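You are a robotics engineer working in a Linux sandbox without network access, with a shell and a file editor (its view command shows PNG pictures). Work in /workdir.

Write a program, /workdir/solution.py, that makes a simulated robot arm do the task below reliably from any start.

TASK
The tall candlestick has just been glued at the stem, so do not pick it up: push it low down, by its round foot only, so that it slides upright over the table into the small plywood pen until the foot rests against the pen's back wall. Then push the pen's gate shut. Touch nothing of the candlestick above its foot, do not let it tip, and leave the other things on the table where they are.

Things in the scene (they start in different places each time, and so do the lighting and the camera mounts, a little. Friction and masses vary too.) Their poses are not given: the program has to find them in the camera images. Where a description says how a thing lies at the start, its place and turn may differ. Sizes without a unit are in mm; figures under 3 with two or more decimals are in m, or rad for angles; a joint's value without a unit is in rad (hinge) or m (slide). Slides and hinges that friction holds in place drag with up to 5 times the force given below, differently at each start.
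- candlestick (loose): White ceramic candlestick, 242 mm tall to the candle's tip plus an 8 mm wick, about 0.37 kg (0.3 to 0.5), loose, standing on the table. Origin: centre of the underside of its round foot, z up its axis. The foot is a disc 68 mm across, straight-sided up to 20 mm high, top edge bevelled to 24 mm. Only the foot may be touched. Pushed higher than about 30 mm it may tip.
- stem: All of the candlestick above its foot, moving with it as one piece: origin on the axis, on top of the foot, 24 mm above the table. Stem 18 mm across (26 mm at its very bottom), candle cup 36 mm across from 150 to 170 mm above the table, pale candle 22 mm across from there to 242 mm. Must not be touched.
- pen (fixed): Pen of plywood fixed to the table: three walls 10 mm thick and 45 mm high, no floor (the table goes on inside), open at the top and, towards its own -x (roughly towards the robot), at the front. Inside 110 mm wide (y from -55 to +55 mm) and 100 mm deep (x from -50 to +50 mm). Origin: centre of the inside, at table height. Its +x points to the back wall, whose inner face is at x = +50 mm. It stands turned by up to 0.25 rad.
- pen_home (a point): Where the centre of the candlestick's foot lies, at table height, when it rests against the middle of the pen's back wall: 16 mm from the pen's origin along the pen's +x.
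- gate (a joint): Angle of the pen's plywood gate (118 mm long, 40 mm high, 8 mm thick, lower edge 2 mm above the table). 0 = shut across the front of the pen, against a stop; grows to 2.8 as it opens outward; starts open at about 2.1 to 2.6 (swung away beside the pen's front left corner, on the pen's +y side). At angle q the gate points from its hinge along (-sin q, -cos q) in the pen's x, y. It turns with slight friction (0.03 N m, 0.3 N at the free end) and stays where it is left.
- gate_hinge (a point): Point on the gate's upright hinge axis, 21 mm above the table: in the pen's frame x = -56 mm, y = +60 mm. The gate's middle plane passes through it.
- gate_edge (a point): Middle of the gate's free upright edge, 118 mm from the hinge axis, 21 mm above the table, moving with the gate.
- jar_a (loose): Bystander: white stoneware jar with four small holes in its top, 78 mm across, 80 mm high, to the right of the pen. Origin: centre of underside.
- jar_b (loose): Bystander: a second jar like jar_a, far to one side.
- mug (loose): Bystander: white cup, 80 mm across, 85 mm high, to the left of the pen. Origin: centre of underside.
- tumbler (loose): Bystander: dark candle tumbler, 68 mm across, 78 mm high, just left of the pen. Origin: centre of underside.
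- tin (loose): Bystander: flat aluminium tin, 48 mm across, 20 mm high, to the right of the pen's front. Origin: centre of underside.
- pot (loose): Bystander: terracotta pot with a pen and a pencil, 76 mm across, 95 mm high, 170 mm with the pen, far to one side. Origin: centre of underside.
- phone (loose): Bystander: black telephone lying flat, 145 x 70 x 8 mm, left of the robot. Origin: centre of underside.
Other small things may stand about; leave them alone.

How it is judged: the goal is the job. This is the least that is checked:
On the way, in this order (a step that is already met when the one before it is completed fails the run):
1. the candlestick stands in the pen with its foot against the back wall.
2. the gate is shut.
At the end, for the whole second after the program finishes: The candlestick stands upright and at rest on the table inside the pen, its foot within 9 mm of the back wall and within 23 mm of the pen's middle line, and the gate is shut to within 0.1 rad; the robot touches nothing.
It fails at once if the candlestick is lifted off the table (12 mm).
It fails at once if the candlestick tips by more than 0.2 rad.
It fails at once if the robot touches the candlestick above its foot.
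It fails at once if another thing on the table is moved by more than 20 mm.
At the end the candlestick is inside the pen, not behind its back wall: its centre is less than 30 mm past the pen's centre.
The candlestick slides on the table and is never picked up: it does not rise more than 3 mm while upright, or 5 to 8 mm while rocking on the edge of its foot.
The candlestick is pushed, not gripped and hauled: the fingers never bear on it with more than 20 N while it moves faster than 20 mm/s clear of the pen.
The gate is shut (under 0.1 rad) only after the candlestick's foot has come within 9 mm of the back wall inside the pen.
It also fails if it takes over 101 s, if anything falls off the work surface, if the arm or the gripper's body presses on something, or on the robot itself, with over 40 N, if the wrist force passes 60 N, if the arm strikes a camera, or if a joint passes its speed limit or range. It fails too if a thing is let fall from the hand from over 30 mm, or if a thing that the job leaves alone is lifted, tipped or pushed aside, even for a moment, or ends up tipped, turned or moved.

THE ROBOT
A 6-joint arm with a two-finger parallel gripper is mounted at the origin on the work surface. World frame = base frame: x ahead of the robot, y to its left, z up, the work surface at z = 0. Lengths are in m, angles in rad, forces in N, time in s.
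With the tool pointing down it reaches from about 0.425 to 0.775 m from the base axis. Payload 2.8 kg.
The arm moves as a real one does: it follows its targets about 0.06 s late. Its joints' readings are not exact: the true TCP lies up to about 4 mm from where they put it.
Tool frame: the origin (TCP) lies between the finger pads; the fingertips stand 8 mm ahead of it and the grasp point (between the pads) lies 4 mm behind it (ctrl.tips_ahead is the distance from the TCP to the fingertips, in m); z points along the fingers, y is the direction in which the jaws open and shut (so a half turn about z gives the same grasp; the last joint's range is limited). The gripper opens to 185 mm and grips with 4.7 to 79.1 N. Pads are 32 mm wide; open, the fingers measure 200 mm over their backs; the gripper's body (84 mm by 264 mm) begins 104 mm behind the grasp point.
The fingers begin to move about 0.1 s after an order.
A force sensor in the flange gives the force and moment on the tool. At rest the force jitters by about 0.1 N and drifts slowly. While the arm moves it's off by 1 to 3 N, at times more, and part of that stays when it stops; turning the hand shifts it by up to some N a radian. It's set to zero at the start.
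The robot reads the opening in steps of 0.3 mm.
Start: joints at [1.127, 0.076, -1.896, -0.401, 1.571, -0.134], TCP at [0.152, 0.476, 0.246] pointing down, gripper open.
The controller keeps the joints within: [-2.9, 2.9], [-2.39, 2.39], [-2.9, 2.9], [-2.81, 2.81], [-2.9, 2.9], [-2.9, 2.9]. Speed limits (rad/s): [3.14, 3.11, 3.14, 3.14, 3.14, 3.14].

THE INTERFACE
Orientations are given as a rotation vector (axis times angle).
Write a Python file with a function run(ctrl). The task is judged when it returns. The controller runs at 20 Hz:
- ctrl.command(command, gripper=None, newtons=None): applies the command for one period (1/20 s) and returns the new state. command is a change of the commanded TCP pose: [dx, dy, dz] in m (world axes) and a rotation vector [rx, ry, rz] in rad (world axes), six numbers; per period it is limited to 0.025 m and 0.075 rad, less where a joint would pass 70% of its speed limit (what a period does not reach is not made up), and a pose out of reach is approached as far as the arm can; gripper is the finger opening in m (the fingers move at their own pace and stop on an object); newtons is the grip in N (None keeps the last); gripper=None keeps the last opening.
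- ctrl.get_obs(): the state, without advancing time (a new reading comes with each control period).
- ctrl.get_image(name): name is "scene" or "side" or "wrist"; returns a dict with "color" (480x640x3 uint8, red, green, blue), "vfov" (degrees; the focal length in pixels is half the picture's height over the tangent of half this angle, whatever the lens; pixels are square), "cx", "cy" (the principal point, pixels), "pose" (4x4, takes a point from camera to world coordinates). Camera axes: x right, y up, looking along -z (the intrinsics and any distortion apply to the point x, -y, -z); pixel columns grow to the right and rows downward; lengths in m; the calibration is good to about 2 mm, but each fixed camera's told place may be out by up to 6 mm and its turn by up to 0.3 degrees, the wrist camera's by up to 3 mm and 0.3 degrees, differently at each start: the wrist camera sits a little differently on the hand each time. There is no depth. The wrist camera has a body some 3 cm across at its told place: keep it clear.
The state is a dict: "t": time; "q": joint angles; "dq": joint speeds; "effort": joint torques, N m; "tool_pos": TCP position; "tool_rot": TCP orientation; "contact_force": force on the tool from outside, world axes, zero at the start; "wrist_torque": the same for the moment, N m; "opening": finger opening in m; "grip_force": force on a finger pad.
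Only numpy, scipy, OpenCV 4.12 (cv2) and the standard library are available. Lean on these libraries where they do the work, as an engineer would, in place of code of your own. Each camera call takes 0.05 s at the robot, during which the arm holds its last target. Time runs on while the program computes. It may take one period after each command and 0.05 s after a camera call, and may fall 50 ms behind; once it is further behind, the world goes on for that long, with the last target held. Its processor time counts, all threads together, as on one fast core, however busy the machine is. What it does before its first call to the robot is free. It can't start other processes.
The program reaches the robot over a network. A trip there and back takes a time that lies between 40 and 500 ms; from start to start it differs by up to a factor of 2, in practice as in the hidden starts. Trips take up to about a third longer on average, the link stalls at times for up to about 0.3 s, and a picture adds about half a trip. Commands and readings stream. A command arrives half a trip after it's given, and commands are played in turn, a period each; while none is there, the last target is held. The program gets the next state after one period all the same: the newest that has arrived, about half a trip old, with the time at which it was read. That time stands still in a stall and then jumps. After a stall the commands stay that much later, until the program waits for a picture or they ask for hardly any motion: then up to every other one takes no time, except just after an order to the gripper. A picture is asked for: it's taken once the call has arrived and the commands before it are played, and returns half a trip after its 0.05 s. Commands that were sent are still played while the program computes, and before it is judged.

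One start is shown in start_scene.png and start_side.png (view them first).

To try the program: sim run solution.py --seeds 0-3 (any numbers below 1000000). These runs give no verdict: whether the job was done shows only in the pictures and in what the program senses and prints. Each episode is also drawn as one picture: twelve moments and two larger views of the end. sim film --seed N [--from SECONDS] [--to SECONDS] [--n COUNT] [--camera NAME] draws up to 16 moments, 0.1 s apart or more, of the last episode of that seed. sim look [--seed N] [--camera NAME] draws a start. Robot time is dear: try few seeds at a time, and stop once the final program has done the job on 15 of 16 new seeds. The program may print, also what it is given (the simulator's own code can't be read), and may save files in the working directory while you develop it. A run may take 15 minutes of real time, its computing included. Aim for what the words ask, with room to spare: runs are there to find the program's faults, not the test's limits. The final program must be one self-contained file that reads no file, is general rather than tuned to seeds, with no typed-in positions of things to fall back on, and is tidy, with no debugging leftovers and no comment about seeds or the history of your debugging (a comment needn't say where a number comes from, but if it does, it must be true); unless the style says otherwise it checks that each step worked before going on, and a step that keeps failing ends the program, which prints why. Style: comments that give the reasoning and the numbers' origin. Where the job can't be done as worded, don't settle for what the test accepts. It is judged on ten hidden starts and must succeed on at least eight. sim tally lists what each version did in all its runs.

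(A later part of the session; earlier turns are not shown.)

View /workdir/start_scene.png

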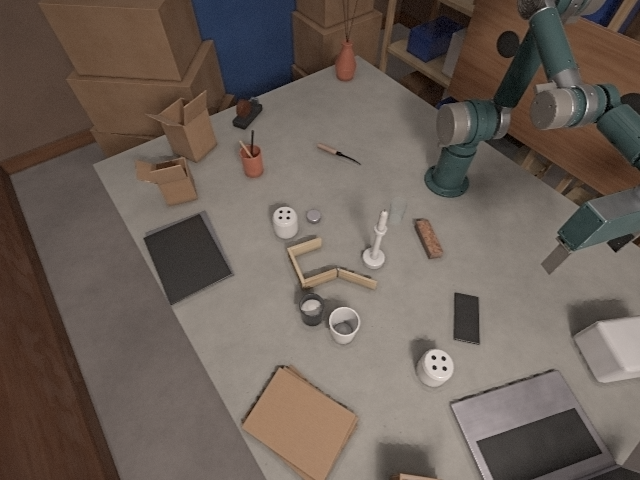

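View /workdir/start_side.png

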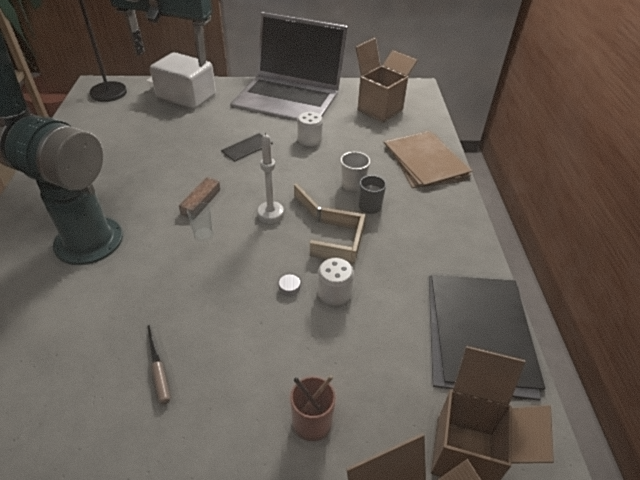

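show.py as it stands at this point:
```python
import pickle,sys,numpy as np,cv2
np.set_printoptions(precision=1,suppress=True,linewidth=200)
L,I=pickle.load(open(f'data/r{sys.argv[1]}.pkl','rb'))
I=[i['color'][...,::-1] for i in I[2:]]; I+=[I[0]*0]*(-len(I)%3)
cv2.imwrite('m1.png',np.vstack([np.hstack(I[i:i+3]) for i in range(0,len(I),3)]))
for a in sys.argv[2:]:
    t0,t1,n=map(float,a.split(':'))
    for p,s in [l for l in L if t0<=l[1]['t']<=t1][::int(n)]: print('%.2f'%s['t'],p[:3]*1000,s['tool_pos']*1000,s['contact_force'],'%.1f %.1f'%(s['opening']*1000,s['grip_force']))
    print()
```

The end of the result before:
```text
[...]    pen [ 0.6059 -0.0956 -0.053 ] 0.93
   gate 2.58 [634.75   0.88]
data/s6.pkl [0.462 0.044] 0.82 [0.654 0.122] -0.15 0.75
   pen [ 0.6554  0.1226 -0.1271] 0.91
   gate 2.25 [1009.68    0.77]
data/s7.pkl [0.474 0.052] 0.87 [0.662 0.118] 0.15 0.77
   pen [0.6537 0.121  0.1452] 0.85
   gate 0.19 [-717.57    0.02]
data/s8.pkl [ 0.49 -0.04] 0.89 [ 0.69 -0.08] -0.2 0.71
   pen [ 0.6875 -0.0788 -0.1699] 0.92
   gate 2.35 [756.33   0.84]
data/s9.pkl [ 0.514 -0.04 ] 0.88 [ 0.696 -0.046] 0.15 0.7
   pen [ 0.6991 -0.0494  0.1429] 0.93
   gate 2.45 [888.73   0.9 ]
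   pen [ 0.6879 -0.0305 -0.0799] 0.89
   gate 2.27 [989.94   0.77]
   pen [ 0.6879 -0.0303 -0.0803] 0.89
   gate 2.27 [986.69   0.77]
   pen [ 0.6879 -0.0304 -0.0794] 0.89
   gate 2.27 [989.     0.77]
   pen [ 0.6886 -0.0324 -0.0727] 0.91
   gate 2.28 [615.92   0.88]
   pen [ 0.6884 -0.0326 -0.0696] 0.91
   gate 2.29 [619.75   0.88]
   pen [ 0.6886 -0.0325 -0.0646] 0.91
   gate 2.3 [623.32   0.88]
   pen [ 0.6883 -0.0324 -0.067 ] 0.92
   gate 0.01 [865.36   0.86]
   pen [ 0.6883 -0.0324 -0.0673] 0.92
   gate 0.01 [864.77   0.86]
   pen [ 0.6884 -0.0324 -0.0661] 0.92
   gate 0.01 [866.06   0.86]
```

```bash
cd /workdir; sed -i 's/^LEAST_TURN = .*/LEAST_TURN = ((0.41, 0.47, 0.555, 0.575, 0.605), (1.37, 1.01, 0.42, 0.20, -0.45))/' solution.py; python3 t4.py | tail -3;  sim run solution.py --seeds 5-7
```

```text
64 [-0.182 -0.024] 0.427 [  5.555  53.232   1.02   36.     -1.272   0.025 -12.589  -2.598  -2.453  -2.594  -1.837  -2.476  -2.145  -2.215  -0.501]
[  5.555   0.      0.55    0.     -1.288  -0.01  -12.589  -2.61   -2.458  -2.649  -2.423  -2.51   -2.184  -2.221  -0.597]
[20.996 53.232  1.02  43.     1.43   0.025  5.597 -2.223 -1.958 -2.191 -1.103 -2.088 -1.665 -1.85  -0.394]
seed 5: ran (72.21 s, 0.97 s of it while the program computed)
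  peaks (forces smoothed over 0.04 s; joint_speed as a share of its limit): {'wrist_N': 17.91, 'joint_speed': 0.56}
  printed:
       spot [ 0.434 -0.064] 0.8682709381573581 [ 0.636 -0.044] -0.10000000000000009 0.7110679
       foot [ 0.438  -0.0603] 0.98
       pen [ 0.6351 -0.0403 -0.0994] 0.85
       gate 2.13 [1.03024e+03 8.00000e-01]
       margin 0.021 turn 1.18 slant 0.59 cradle 0.83
       touch 16.6417 [ 0.41   -0.1079  0.0141] 0.0016
       foot [ 0.4911 -0.0368] 0.79
       in cradle [-0.0013 -0.0005] 0.83
       foot [ 0.556  -0.0342] 0.82
       in cradle [-0.0016 -0.0005] 0.83
       foot [ 0.6398 -0.0412] 0.88
       in cradle [-0.0013 -0.0004] 0.83
       touch 45.4833 [ 0.6111 -0.0374  0.0181] 0.0009
       foot [ 0.6492 -0.0433] 0.87
       pen [ 0.6358 -0.0413 -0.1036] 0.9
       gate 2.11 [610.9    0.88]
       short, aside 0.0024 0.0006
       touch 66.3333 [ 0.5525 -0.0598  0.0263] 0.0011
       foot [ 0.6492 -0.043 ] 0.82
       pen [ 0.6352 -0.0409 -0.0987] 0.91
       gate 0.01 [9.3707e+02 8.9000e-01]
       short, aside 0.0018 0.0007
    Done: foot 1.8 mm from the back wall, 0.7 mm off the middle, gate at 0.01 rad.
       id 520257
seed 6: ran (78.63 s, 1.16 s of it while the program computed)
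  peaks (forces smoothed over 0.04 s; joint_speed as a share of its limit): {'wrist_N': 16.91, 'joint_speed': 0.57}
  printed:
       spot [ 0.422 -0.088] 0.7580803079935338 [ 0.612 -0.092] -0.0500000000000001 0.7257707
       foot [ 0.4193 -0.0837] 0.96
       pen [ 0.6059 -0.094  -0.0548] 0.88
       gate 2.59 [9.7823e+02 8.1000e-01]
       margin 0.0099 turn 1.27 slant 0.85 cradle 1.02
       touch 16.5 [ 0.3952 -0.1278  0.014 ] 0.0016
       foot [ 0.4806 -0.0759] 0.75
       in cradle [-0.0052 -0.0003] 1.02
       foot [ 0.5539 -0.0856] 0.78
       in cradle [-0.0048 -0.0002] 1.02
       foot [ 0.6063 -0.0943] 0.69
       in cradle [-0.0056 -0.0004] 1.02
       touch 48.2333 [ 0.5906 -0.0921  0.0181] 0.0006
       foot [ 0.6194 -0.0954] 0.91
       pen [ 0.6052 -0.095  -0.0525] 0.89
       gate 2.57 [648.63   0.82]
       short, aside 0.0018 -0.0004
       touch 73.1083 [ 0.5278 -0.1179  0.0266] 0.0007
       foot [ 0.6191 -0.0954] 0.95
       pen [ 0.6055 -0.095  -0.0516] 0.87
       gate 0.02 [785.86   0.83]
       short, aside 0.0023 -0.0003
    Done: foot 2.3 mm from the back wall, 0.3 mm off the middle, gate at 0.02 rad.
       id 537817
seed 7: ran (75.69 s, 0.85 s of it while the program computed)
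  peaks (forces smoothed over 0.04 s; joint_speed as a share of its limit): {'wrist_N': 15.97, 'joint_speed': 0.56}
  printed:
       spot [0.462 0.044] 0.8241479114341674 [0.654 0.122] -0.15000000000000008 0.75487983
       foot [0.4663 0.047 ] 0.97
       pen [ 0.6562  0.1241 -0.1306] 0.9
       gate 2.24 [1.23829e+03 8.10000e-01]
       margin 0.0171 turn 1.01 slant 0.26 cradle 0.55
       touch 15.9333 [ 0.4391 -0.0079  0.0143] 0.0015
       foot [0.5036 0.0917] 0.74
       in cradle [-0.0035  0.0006] 0.55
       foot [0.5596 0.1229] 0.77
       in cradle [-0.0035  0.0011] 0.55
       foot [0.6588 0.125 ] 0.86
       in cradle [-0.0035  0.0013] 0.55
       touch 47.1083 [0.6301 0.1278 0.0185] 0.0009
       foot [0.6716 0.1224] 0.93
       pen [ 0.657   0.1218 -0.1237] 0.94
       gate 2.25 [654.62   0.91]
       short, aside 0.0017 -0.0024
       touch 69.9917 [0.5776 0.1046 0.0266] 0.0009
       foot [0.6716 0.1224] 0.92
       pen [ 0.657   0.1219 -0.1227] 0.95
       gate 0.01 [9.5333e+02 9.0000e-01]
       short, aside 0.0017 -0.0023
    Done: foot 1.7 mm from the back wall, 2.3 mm off the middle, gate at 0.01 rad.
       id 519224
seed 5 drawn, picture: /workdir/pics/film_36_5.png
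seed 6 drawn, picture: /workdir/pics/film_36_6.png
seed 7 drawn, picture: /workdir/pics/film_36_7.png
3 run
```

View /workdir/pics/film_36_6.png

```bash
cd /workdir; python3 show.py 519224 16:48:12;python3 show.py 520257 16:48:12;  python3 show.py 537817 16:50:8
```

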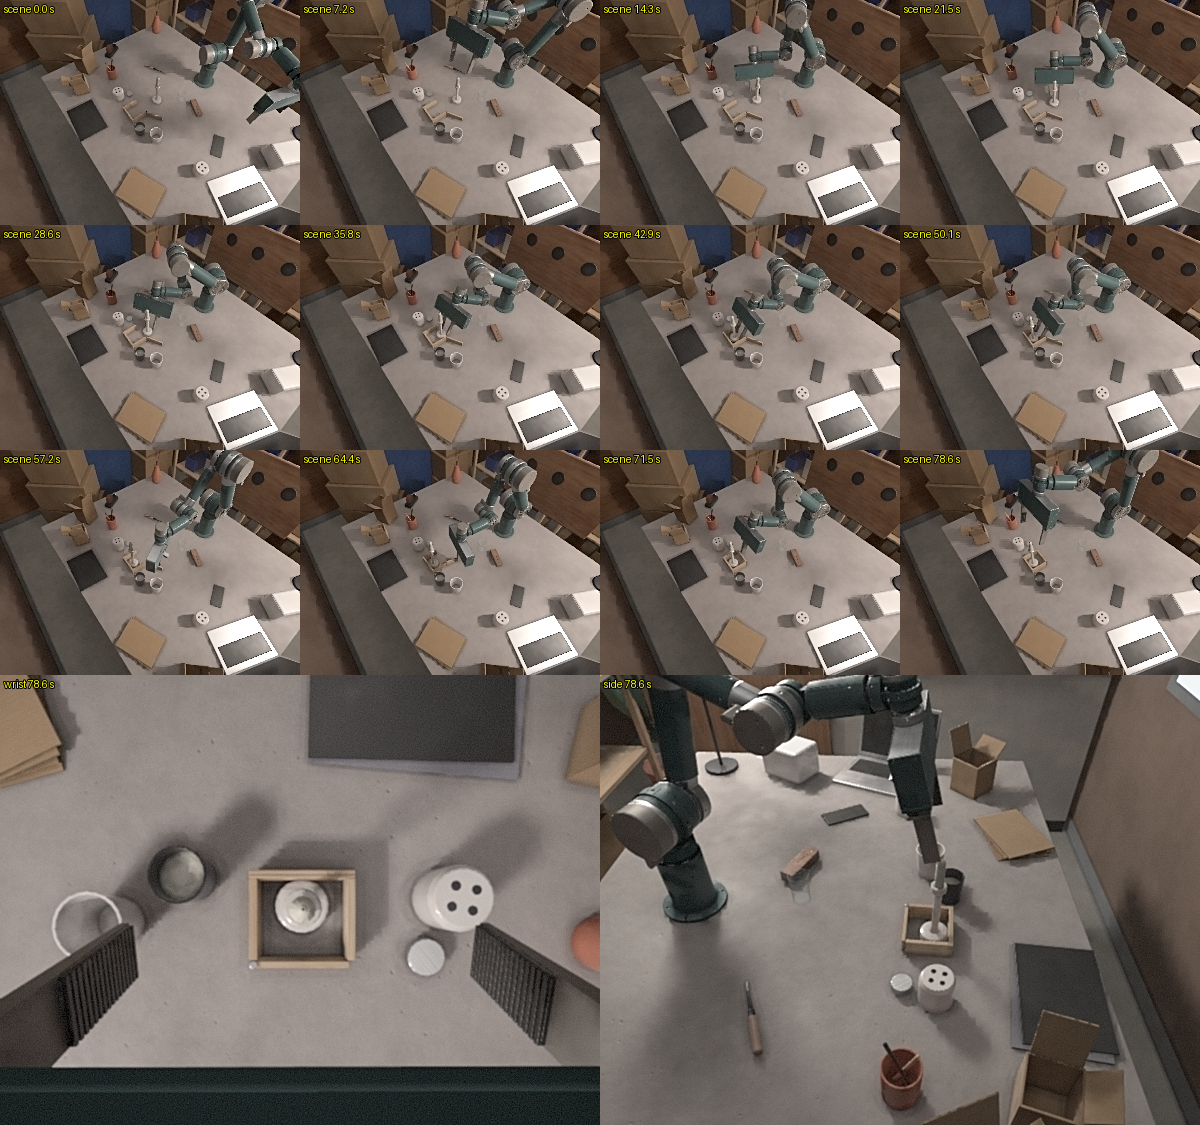

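```text
16.03 [438.8  -8.4  14.6] [439.2  -7.9  14.2] [-7.7 -0.2 12.7] 35.6 5.6
16.63 [438.8  -8.4  17.8] [438.8  -8.   18.4] [-0.4 -1.7  0.4] 35.6 0.0
17.22 [440.   -5.9  17.8] [438.7  -7.9  18.3] [ 0.1 -1.8  0.6] 35.6 0.0
17.83 [443.6   1.2  17.8] [442.2  -1.   18.6] [-0.4 -2.  -0.1] 35.6 0.0
18.43 [448.8  11.4  17.8] [447.3   8.8  18.6] [-1.3 -3.7  1. ] 35.6 0.5
19.03 [454.5  21.1  17.8] [453.9  18.   18.9] [-1.  -2.9 -0.6] 35.6 0.5
19.62 [460.5  31.6  17.8] [458.9  28.5  18.7] [-1.9 -3.   1.3] 35.6 0.6
20.23 [466.2  41.4  17.8] [463.3  39.2  18.2] [-0.6 -2.3  2.6] 35.6 0.8
20.80 [471.   49.4  17.8] [469.3  47.2  18.4] [-0.8 -2.6  0.9] 35.6 0.6
21.43 [474.6  54.9  17.8] [473.8  53.9  18.6] [-1.4 -3.4  0.3] 35.6 0.5
22.02 [476.3  57.6  17.8] [476.2  57.5  18.6] [-1.3 -2.9  0.3] 35.6 0.5
22.87 [476.5  57.9  17.8] [476.8  58.3  18.6] [-1.5 -2.7  0.4] 35.6 0.5
23.45 [477.2  58.9  17.8] [477.1  58.8  18.6] [-1.6 -3.   0.1] 35.6 0.6
24.06 [479.3  61.8  17.8] [478.7  61.1  18.6] [-1.8 -3.4  0.3] 35.6 0.6
24.67 [482.7  66.3  17.8] [481.7  65.3  18.6] [-2.3 -3.6  1.3] 35.6 0.6
25.27 [487.2  71.9  17.8] [485.8  70.5  18.6] [-2.3 -3.2  1.4] 35.6 0.6
25.87 [492.6  78.   17.8] [491.   76.5  18.6] [-2.  -3.1  0.9] 35.6 0.6
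26.45 [498.7  84.1  17.8] [496.8  82.5  18.6] [-2.2 -3.2  1.2] 35.6 0.6
27.04 [505.   89.6  17.8] [503.1  88.2  18.6] [-2.3 -3.6  0.8] 35.6 0.6
27.65 [508.8  94.   17.8] [507.7  93.   18.6] [-2.5 -3.9  1.1] 35.6 0.6
28.23 [512.2  97.5  17.8] [511.1  96.6  18.6] [-2.8 -3.1  1.8] 35.6 0.6
28.83 [515.5 100.8  17.8] [514.6 100.2  18.6] [-2.5 -2.7  1.2] 35.6 0.7
29.44 [517.7 103.3  17.8] [517.3 103.   18.6] [-2.6 -3.5  1.8] 35.6 0.6
30.07 [519.1 104.9  17.8] [518.9 104.9  18.6] [-2.6 -3.5  1.7] 35.6 0.6
30.66 [519.7 105.7  17.8] [519.8 106.   18.6] [-2.9 -3.2  1.9] 35.6 0.6
31.51 [519.8 105.8  17.8] [520.  106.2  18.6] [-2.7 -3.5  1.6] 35.6 0.7
32.08 [520.1 106.3  17.8] [520.2 106.5  18.5] [-2.7 -3.4  1.9] 35.6 0.6
32.71 [520.7 107.5  17.8] [520.7 107.5  18.6] [-2.6 -3.3  1.6] 35.6 0.6
33.30 [521.7 109.2  17.8] [521.6 109.   18.6] [-2.3 -3.6  1.3] 35.6 0.6
33.91 [523.  111.5  17.8] [522.8 111.2  18.6] [-2.6 -4.1  1.3] 35.6 0.6
34.50 [524.9 114.3  17.8] [524.8 113.8  19.3] [-2.2 -4.  -0.3] 35.6 0.4
35.09 [527.5 117.5  17.8] [526.2 116.7  18.1] [-2.9 -4.6  2. ] 35.6 0.7
35.70 [534.7 121.   17.8] [531.4 120.3  18.1] [-3.3 -3.9 -0.5] 35.6 0.5
36.31 [545.3 124.2  17.8] [542.  123.7  18.6] [-3.8 -4.   0.2] 35.6 0.5
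36.90 [557.2 126.8  17.8] [553.4 126.5  18.6] [-3.7 -3.4  0.1] 35.6 0.5
37.49 [569.5 128.5  17.8] [565.5 128.5  18.6] [-3.3 -3.  -0.7] 35.6 0.5
38.10 [581.7 129.5  17.8] [578.  129.7  18.6] [-3.7 -3.5  0.3] 35.6 0.5
38.70 [592.8 129.9  17.8] [589.5 130.3  18.6] [-2.7 -3.6  0.5] 35.6 0.5
39.31 [602.2 129.9  17.8] [599.7 130.4  18.6] [-3.5 -3.6 -0.1] 35.6 0.5
39.90 [609.4 129.6  17.8] [607.4 130.2  18.6] [-3.8 -3.6  0. ] 35.6 0.5
40.51 [614.  129.2  17.8] [613.  130.6  18.6] [-3.3 -4.1 -0.5] 35.6 0.5
41.09 [615.6 129.1  17.8] [615.6 130.2  18.7] [-3.2 -3.8 -0.5] 35.6 0.4
41.95 [616.2 129.   17.8] [615.9 129.5  18.7] [-3.  -3.5 -0. ] 35.6 0.4
42.55 [618.  128.8  17.8] [617.7 129.   18.9] [-3.7 -3.9 -0.2] 35.6 0.4
43.12 [619.7 128.6  17.8] [619.5 128.8  19.1] [-3.7 -3.7 -0. ] 35.6 0.5
43.76 [621.1 128.4  17.8] [620.8 128.9  19.2] [-3.9 -3.5 -0.4] 35.6 0.5
44.35 [622.8 128.2  17.8] [622.4 128.7  18.8] [-4.3 -3.6  2.4] 35.6 0.7
44.95 [624.6 127.9  17.8] [624.1 128.5  18.6] [-4.4 -3.4  2. ] 35.6 0.8
45.56 [626.4 127.7  17.8] [625.8 128.2  18.6] [-3.9 -3.9  1.8] 35.6 0.8
46.16 [628.2 127.5  17.8] [627.6 128.   18.6] [-3.8 -3.5  1.7] 35.6 0.8
46.76 [629.9 127.2  17.8] [629.4 127.8  18.6] [-3.8 -3.6  1.6] 35.6 0.8
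47.36 [630.  127.2  17.8] [630.4 127.8  18.3] [-16.4  -3.7   8.6] 35.6 6.3
47.96 [628.2 127.4  17.8] [630.5 127.6  18.3] [-2.7 -3.6  0.4] 41.4 0.0

16.02 [ 409.7 -108.3   14.2] [ 410.  -108.1   15.8] [-1.2 -3.1  1. ] 50.3 0.0
16.64 [ 409.7 -108.3   12.5] [ 410.  -107.9   14.1] [-5.6 -1.6  8.7] 50.3 3.8
17.23 [ 409.7 -108.3   17.6] [ 409.4 -107.3   18.2] [-0.6 -2.7  0.6] 50.3 0.0
17.82 [ 410.5 -107.    17.6] [ 409.8 -107.7   18.3] [-1.2 -2.8 -0. ] 50.3 0.0
18.43 [ 413.9 -101.4   17.6] [ 412.7 -104.    18.9] [-0.6 -3.   0.7] 50.3 0.0
19.04 [419.5 -91.7  17.6] [417.6 -96.1  18.5] [-1.5 -3.8  0.5] 50.3 0.3
19.63 [427.9 -84.7  17.6] [425.1 -87.6  18.6] [-1.3 -3.   0.1] 50.3 0.5
20.24 [437.2 -78.3  17.6] [433.8 -80.3  18.4] [-2.4 -3.5  0.6] 50.3 0.6
20.82 [445.9 -72.9  17.6] [442.6 -74.2  18.4] [-2.8 -4.1  0.8] 50.3 0.6
21.43 [452.9 -68.9  17.6] [450.5 -69.9  18.5] [-1.6 -3.4  1.5] 50.3 0.6
22.04 [458.3 -66.2  17.6] [456.2 -66.4  18.3] [-2.  -3.7  2.2] 50.3 0.8
22.64 [461.6 -64.6  17.6] [460.1 -64.1  18.1] [-2.7 -2.7  1.9] 50.3 0.8
23.23 [462.7 -64.1  17.6] [462.7 -63.7  18.3] [-2.2 -2.9  0.5] 50.3 0.6
24.09 [463.1 -63.9  17.6] [462.9 -63.7  18.5] [-2.1 -2.6  0.1] 50.3 0.5
24.71 [465.4 -62.9  17.6] [464.5 -63.   18.4] [-2.1 -2.7  0.6] 50.3 0.6
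25.31 [469.4 -61.2  17.6] [467.8 -61.5  18.4] [-2.  -3.1  0.5] 50.3 0.6
25.87 [474.9 -59.1  17.6] [472.4 -59.7  18.4] [-2.  -2.6  1.1] 50.3 0.6
26.48 [481.5 -56.8  17.6] [478.8 -57.4  18.4] [-2.1 -2.3  0.9] 50.3 0.7
27.10 [488.8 -54.5  17.6] [486.  -55.   18.4] [-1.6 -2.9  1.6] 50.3 0.7
27.70 [494.4 -52.8  17.6] [492.9 -52.8  18.2] [-2.6 -2.7  2.1] 50.3 0.8
28.30 [501.7 -50.9  17.6] [498.7 -51.2  18.4] [-1.8 -1.9  1.3] 50.3 0.7
28.90 [508.4 -49.2  17.6] [505.7 -49.4  18.4] [-2.6 -2.4  1.2] 50.3 0.7
29.50 [513.9 -47.8  17.6] [511.8 -48.   18.4] [-2.  -1.9  1.6] 50.3 0.8
30.09 [517.  -46.8  17.6] [516.  -46.8  18.4] [-1.9 -1.3  2.3] 50.3 0.8
30.71 [518.5 -46.2  17.6] [518.2 -46.   18.4] [-1.4 -1.6  2. ] 50.3 0.8
31.57 [518.7 -46.2  17.6] [518.9 -45.7  18.4] [-1.7 -1.6  1.8] 50.3 0.8
32.17 [519.3 -45.9  17.6] [519.2 -45.6  18.4] [-1.7 -1.9  2. ] 50.3 0.8
32.78 [520.9 -45.2  17.6] [520.4 -45.1  18.4] [-1.6 -2.2  1.6] 50.3 0.8
33.38 [523.5 -44.2  17.6] [522.5 -44.2  18.4] [-1.7 -2.2  2.3] 50.3 0.8
33.94 [526.9 -42.8  17.6] [525.4 -43.   18.4] [-1.4 -2.1  2.6] 50.3 0.8
34.58 [530.7 -41.2  17.6] [529.  -41.6  18.4] [-1.3 -1.6  1.6] 50.3 0.8
35.18 [534.3 -39.2  17.6] [532.9 -39.7  18.4] [-1.3 -1.7  1.4] 50.3 0.8
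35.77 [537.3 -36.9  17.6] [536.2 -37.6  18.4] [-1.7 -1.4  1.9] 50.3 0.8
36.38 [540.3 -34.5  17.6] [539.2 -35.1  18.4] [-0.9 -2.2  2.3] 50.3 0.8
36.98 [544.1 -32.3  17.6] [543.  -32.9  18.9] [-0.7 -1.6  1. ] 50.3 0.7
37.58 [552.8 -32.3  17.6] [545.2 -31.1  16.9] [-1.8 -2.2  3.1] 50.3 1.3
38.17 [567.1 -33.5  17.6] [559.4 -32.3  18.3] [-0.6 -1.  -0.7] 50.3 0.5
38.77 [579.5 -34.7  17.6] [573.1 -33.6  18.3] [-0.1 -1.8 -0.7] 50.3 0.5
39.38 [589.4 -35.7  17.6] [584.7 -34.8  18.4] [-0.4 -1.3 -0.7] 50.3 0.5
39.98 [596.3 -36.4  17.6] [593.2 -35.6  18.4] [-0.6 -1.5  0. ] 50.3 0.5
40.58 [600.  -36.8  17.6] [598.6 -36.2  18.4] [-0.1 -1.7 -0.6] 50.3 0.5
41.48 [600.5 -36.9  17.6] [600.8 -36.4  18.4] [-0.2 -1.3  0. ] 50.3 0.5
42.08 [601.9 -37.   17.6] [601.4 -36.5  18.3] [-0.4 -1.2  0.4] 50.3 0.6
42.68 [603.6 -37.2  17.6] [603.1 -36.6  18.4] [-0.7 -1.3 -0.5] 50.3 0.5
43.29 [605.4 -37.3  17.6] [604.9 -36.9  18.4] [-0.5 -1.7 -0.5] 50.3 0.5
43.88 [607.2 -37.5  17.6] [606.7 -37.   18.4] [-0.6 -1.4 -0.6] 50.3 0.5
44.48 [609.  -37.7  17.6] [608.4 -37.2  18.4] [-0.6 -1.7 -0.1] 50.3 0.5
45.09 [610.7 -37.9  17.6] [610.3 -37.4  18.4] [-0.5 -1.2 -0.5] 50.3 0.5
45.69 [611.  -37.9  17.6] [611.3 -37.4  18. ] [-12.7  -0.1   4.9] 50.3 4.8
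46.29 [609.8 -37.8  17.6] [611.6 -37.5  18.5] [ 0.1 -1.8  0.8] 56.5 0.0
46.89 [598.7 -36.7  17.6] [604.4 -36.1  19.9] [ 1.6 -1.4  0.2] 56.5 0.0
47.47 [596.1 -36.4  34.9] [596.2 -35.9  18.4] [ 1.7 -0.8  0.8] 56.5 0.0

16.05 [ 394.9 -128.1   13.8] [ 395.3 -127.9   15.3] [ 1.1 -0.2  3.1] 58.0 0.0
16.45 [ 394.9 -128.1   12.6] [ 395.2 -127.8   14.1] [-1.   0.9  7.1] 58.0 1.9
16.84 [ 394.9 -128.1   17.5] [ 394.9 -127.5   14.4] [ 1.4 -0.8  3.3] 58.0 0.2
17.24 [ 394.9 -128.1   17.5] [ 394.  -126.7   17.7] [0.9 0.2 2.5] 58.0 0.0
17.65 [ 395.1 -127.8   17.5] [ 395.  -127.6   18.3] [0.4 0.1 2. ] 58.0 0.0
18.05 [ 396.2 -125.8   17.5] [ 395.3 -126.6   18.3] [0.7 0.1 1.9] 58.0 0.0
18.45 [ 398.3 -122.1   17.5] [ 398.3 -124.6   18.9] [ 0.4 -0.4  2.8] 58.0 0.0
18.85 [ 401.1 -116.8   17.5] [ 400.4 -119.1   18.4] [ 0.1 -0.7  2.6] 58.0 0.0
19.23 [ 404.9 -110.4   17.5] [ 403.3 -112.9   18.3] [ 0.3 -0.3  2.3] 58.0 0.0
19.65 [ 410.3 -107.6   17.5] [ 408.1 -108.3   18.2] [-0.7 -0.8  3.4] 58.0 0.7
20.03 [ 416.1 -105.    17.5] [ 413.7 -105.7   18.3] [-0.5 -0.5  3.9] 58.0 0.7
20.45 [ 419.9 -103.7   17.5] [ 418.1 -103.9   18.3] [-0.7 -0.2  2.7] 58.0 0.7
20.83 [ 426.  -101.8   17.5] [ 423.1 -102.2   18.3] [-0.5 -0.9  3.8] 58.0 0.7
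21.25 [ 432.  -100.3   17.5] [ 429.4 -100.4   18.3] [-0.2 -0.2  3. ] 58.0 0.7
21.65 [437.8 -99.1  17.5] [435.  -98.9  18.2] [-0.4 -0.9  3.7] 58.0 0.8
22.04 [442.9 -98.1  17.5] [439.9 -97.2  18.1] [-0.5 -1.   3.8] 58.0 0.9
22.44 [447.1 -97.4  17.5] [445.1 -96.8  18.3] [-0.6 -0.9  3.5] 58.0 0.7
22.83 [450.7 -96.8  17.5] [449.1 -96.6  18.3] [ 0.3 -0.2  3.1] 58.0 0.7
23.25 [453.7 -96.4  17.5] [452.6 -96.2  18.3] [-0.1 -1.5  3.8] 58.0 0.7
23.64 [455.8 -96.1  17.5] [455.1 -95.8  18.3] [ 0.3 -1.4  4.4] 58.0 0.7
24.03 [457.2 -95.9  17.5] [456.8 -95.6  18.3] [ 0.4 -1.3  3.6] 58.0 0.8
24.45 [457.6 -95.9  17.5] [457.7 -95.5  18.3] [ 0.2 -1.9  3.4] 58.0 0.8
25.07 [457.7 -95.9  17.5] [457.8 -95.4  18.3] [ 0.5 -1.6  4. ] 58.0 0.8
25.48 [458.4 -95.8  17.5] [458.1 -95.3  18.3] [ 0.4 -1.7  4.2] 58.0 0.7
25.88 [459.8 -95.6  17.5] [459.4 -95.3  18.3] [ 0.5 -1.5  3.8] 58.0 0.7
26.27 [461.6 -95.4  17.5] [460.7 -95.1  18.4] [ 0.8 -1.8  3.2] 58.0 0.7
26.68 [464.2 -95.1  17.5] [463.2 -94.8  18.3] [ 0.4 -1.1  3.6] 58.0 0.7
27.08 [467.4 -94.8  17.5] [466.1 -94.5  18.3] [ 0.3 -1.8  4. ] 58.0 0.8
27.48 [471.1 -94.5  17.5] [469.6 -94.2  18.3] [ 0.6 -1.8  3.5] 58.0 0.8
27.88 [475.2 -94.1  17.5] [473.5 -93.8  18.3] [ 0.2 -1.9  3.7] 58.0 0.8
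28.27 [479.7 -93.8  17.5] [477.7 -93.5  18.3] [ 0.8 -1.5  4.1] 58.0 0.8
28.68 [484.5 -93.5  17.5] [482.5 -93.2  18.3] [ 0.3 -2.7  3.2] 58.0 0.8
29.07 [489.4 -93.2  17.5] [487.2 -92.9  18.3] [ 0.6 -2.   3.1] 58.0 0.8
29.48 [494.5 -92.9  17.5] [492.4 -92.6  18.3] [ 1.  -2.5  4.5] 58.0 0.8
29.88 [499.5 -92.7  17.5] [497.4 -92.3  18.3] [ 0.6 -1.9  4.3] 58.0 0.8
30.28 [504.3 -92.4  17.5] [502.4 -92.1  18.3] [ 1.4 -2.9  4.7] 58.0 0.8
30.68 [509.  -92.2  17.5] [507.2 -91.9  18.3] [ 0.5 -2.3  4.1] 58.0 0.8
31.08 [512.7 -92.   17.5] [511.2 -91.7  18.3] [ 0.5 -2.8  4.3] 58.0 0.9
31.46 [516.  -91.7  17.5] [514.7 -91.4  18.3] [ 0.5 -3.2  3.9] 58.0 0.8
31.88 [518.3 -91.3  17.5] [517.6 -91.   18.3] [ 0.7 -3.2  4.2] 58.0 0.8
32.27 [520.2 -90.9  17.5] [519.6 -90.6  18.3] [ 0.8 -4.1  4.1] 58.0 0.8
32.67 [521.7 -90.6  17.5] [521.3 -90.3  18.3] [ 1.2 -3.8  4.1] 58.0 0.8
33.08 [522.8 -90.4  17.5] [522.6 -90.   18.3] [ 1.6 -4.1  4.3] 58.0 0.9
33.48 [523.3 -90.3  17.5] [523.3 -89.9  18.3] [ 1.3 -3.9  4.2] 58.0 0.9
33.88 [523.4 -90.2  17.5] [523.6 -89.8  18.3] [ 1.1 -4.1  4.4] 58.0 0.9
34.48 [523.6 -90.2  17.5] [523.6 -89.8  18.3] [ 1.1 -3.5  5. ] 58.0 0.9
34.88 [524.4 -90.   17.5] [524.2 -89.7  18.3] [ 1.1 -3.7  3.8] 58.0 0.9
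35.26 [525.7 -89.8  17.5] [525.2 -89.5  18.3] [ 0.8 -4.1  3.6] 58.0 0.9
35.68 [527.5 -89.4  17.5] [526.9 -89.2  18.3] [ 1.1 -4.3  3.3] 58.0 0.9
36.07 [529.8 -89.   17.5] [528.9 -88.8  18.3] [ 0.6 -3.8  4. ] 58.0 0.9
36.40 [532.  -88.4  17.5] [531.  -88.4  18.3] [ 1.4 -4.7  3.2] 58.0 0.9
36.88 [533.3 -87.8  17.5] [532.3 -87.9  18.3] [ 0.9 -4.3  2.9] 58.0 0.9
37.28 [535.4 -86.9  17.5] [534.4 -87.   18.3] [ 1.2 -5.5  3.1] 58.0 0.8
37.67 [537.3 -85.8  17.5] [536.4 -86.   18.3] [ 0.9 -5.   4. ] 58.0 0.8
38.08 [539.4 -84.7  17.5] [538.4 -84.9  18.3] [ 1.6 -5.6  4.2] 58.0 0.8
38.48 [541.5 -83.6  17.5] [540.6 -83.8  18.6] [ 1.4 -5.4  3. ] 58.0 0.7
38.88 [544.3 -82.6  17.5] [542.9 -82.8  18.9] [ 1.6 -6.   3. ] 58.0 0.8
39.28 [550.7 -83.3  17.5] [545.8 -81.8  16.8] [ 0.1 -5.4  5.6] 58.0 1.6
39.68 [558.9 -85.6  17.5] [554.4 -82.6  17.6] [ 0.9 -6.1  0.5] 58.0 0.9
40.08 [565.  -87.5  17.5] [562.  -85.7  18.3] [ 2.1 -5.2  1. ] 58.0 0.7
40.47 [569.2 -89.   17.5] [567.  -87.8  18.3] [ 1.5 -5.5  1. ] 58.0 0.7
40.88 [571.7 -90.1  17.5] [570.6 -89.1  18.3] [ 2.  -5.   0.8] 58.0 0.7
41.28 [573.5 -90.9  17.5] [573.  -90.1  18.3] [ 2.  -5.7  0.7] 58.0 0.7
41.67 [575.2 -91.5  17.5] [574.6 -90.8  18.3] [ 1.9 -5.4  1. ] 58.0 0.7
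42.06 [576.2 -91.7  17.5] [576.  -91.2  18.3] [ 1.9 -5.2  0.7] 58.0 0.7
42.48 [576.3 -91.8  17.5] [576.5 -91.3  18.3] [ 1.6 -5.1  0.6] 58.0 0.7
43.10 [576.9 -91.8  17.5] [576.5 -91.3  18.3] [ 1.5 -5.3  1.6] 58.0 0.8
43.48 [578.1 -91.9  17.5] [577.8 -91.7  18.4] [ 2.4 -5.2  1. ] 58.0 0.7
43.90 [578.9 -91.9  17.5] [578.6 -92.   18.4] [ 2.1 -4.9  1.3] 58.0 0.7
44.30 [580.  -92.   17.5] [579.7 -92.2  18.4] [ 2.2 -5.1  0.5] 58.0 0.7
44.69 [581.2 -92.   17.5] [580.9 -91.5  18.4] [ 1.8 -5.9  1.1] 58.0 0.8
45.10 [582.4 -92.1  17.5] [582.1 -91.5  18.3] [ 2.1 -5.1  1.6] 58.0 0.8
45.49 [583.6 -92.2  17.5] [583.3 -91.7  18.3] [ 1.9 -5.1  2.1] 58.0 0.8
45.90 [584.8 -92.2  17.5] [584.5 -91.8  18.3] [ 1.9 -5.   1.7] 58.0 0.8
46.30 [586.  -92.3  17.5] [585.7 -91.8  18.3] [ 1.6 -5.4  1.6] 58.0 0.8
46.69 [587.2 -92.4  17.5] [586.8 -91.9  18.3] [ 1.5 -5.   1.4] 58.0 0.8
47.10 [588.4 -92.4  17.5] [588.  -92.   18.3] [ 1.6 -5.4  1.5] 58.0 0.8
47.50 [589.5 -92.5  17.5] [589.2 -92.   18.3] [ 1.9 -5.7  1.3] 58.0 0.8
47.90 [590.7 -92.6  17.5] [590.3 -92.1  18.2] [-0.3 -5.5  2.6] 58.0 1.5
48.30 [590.5 -92.6  17.5] [590.6 -92.1  18.1] [-4.4 -5.   4.5] 58.0 2.6
48.69 [590.5 -92.6  17.5] [590.8 -92.2  18. ] [ 2.6 -5.2  2.7] 62.3 0.0
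49.10 [588.7 -92.4  17.5] [590.8 -92.2  18. ] [ 2.4 -5.   2.8] 63.9 0.0
49.50 [581.  -91.9  17.5] [588.7 -91.5  20.1] [ 3.2 -5.3  2.9] 63.9 0.0
49.90 [575.7 -91.5  17.5] [579.3 -90.9  19.4] [ 3.2 -4.7  2.2] 63.9 0.0
```

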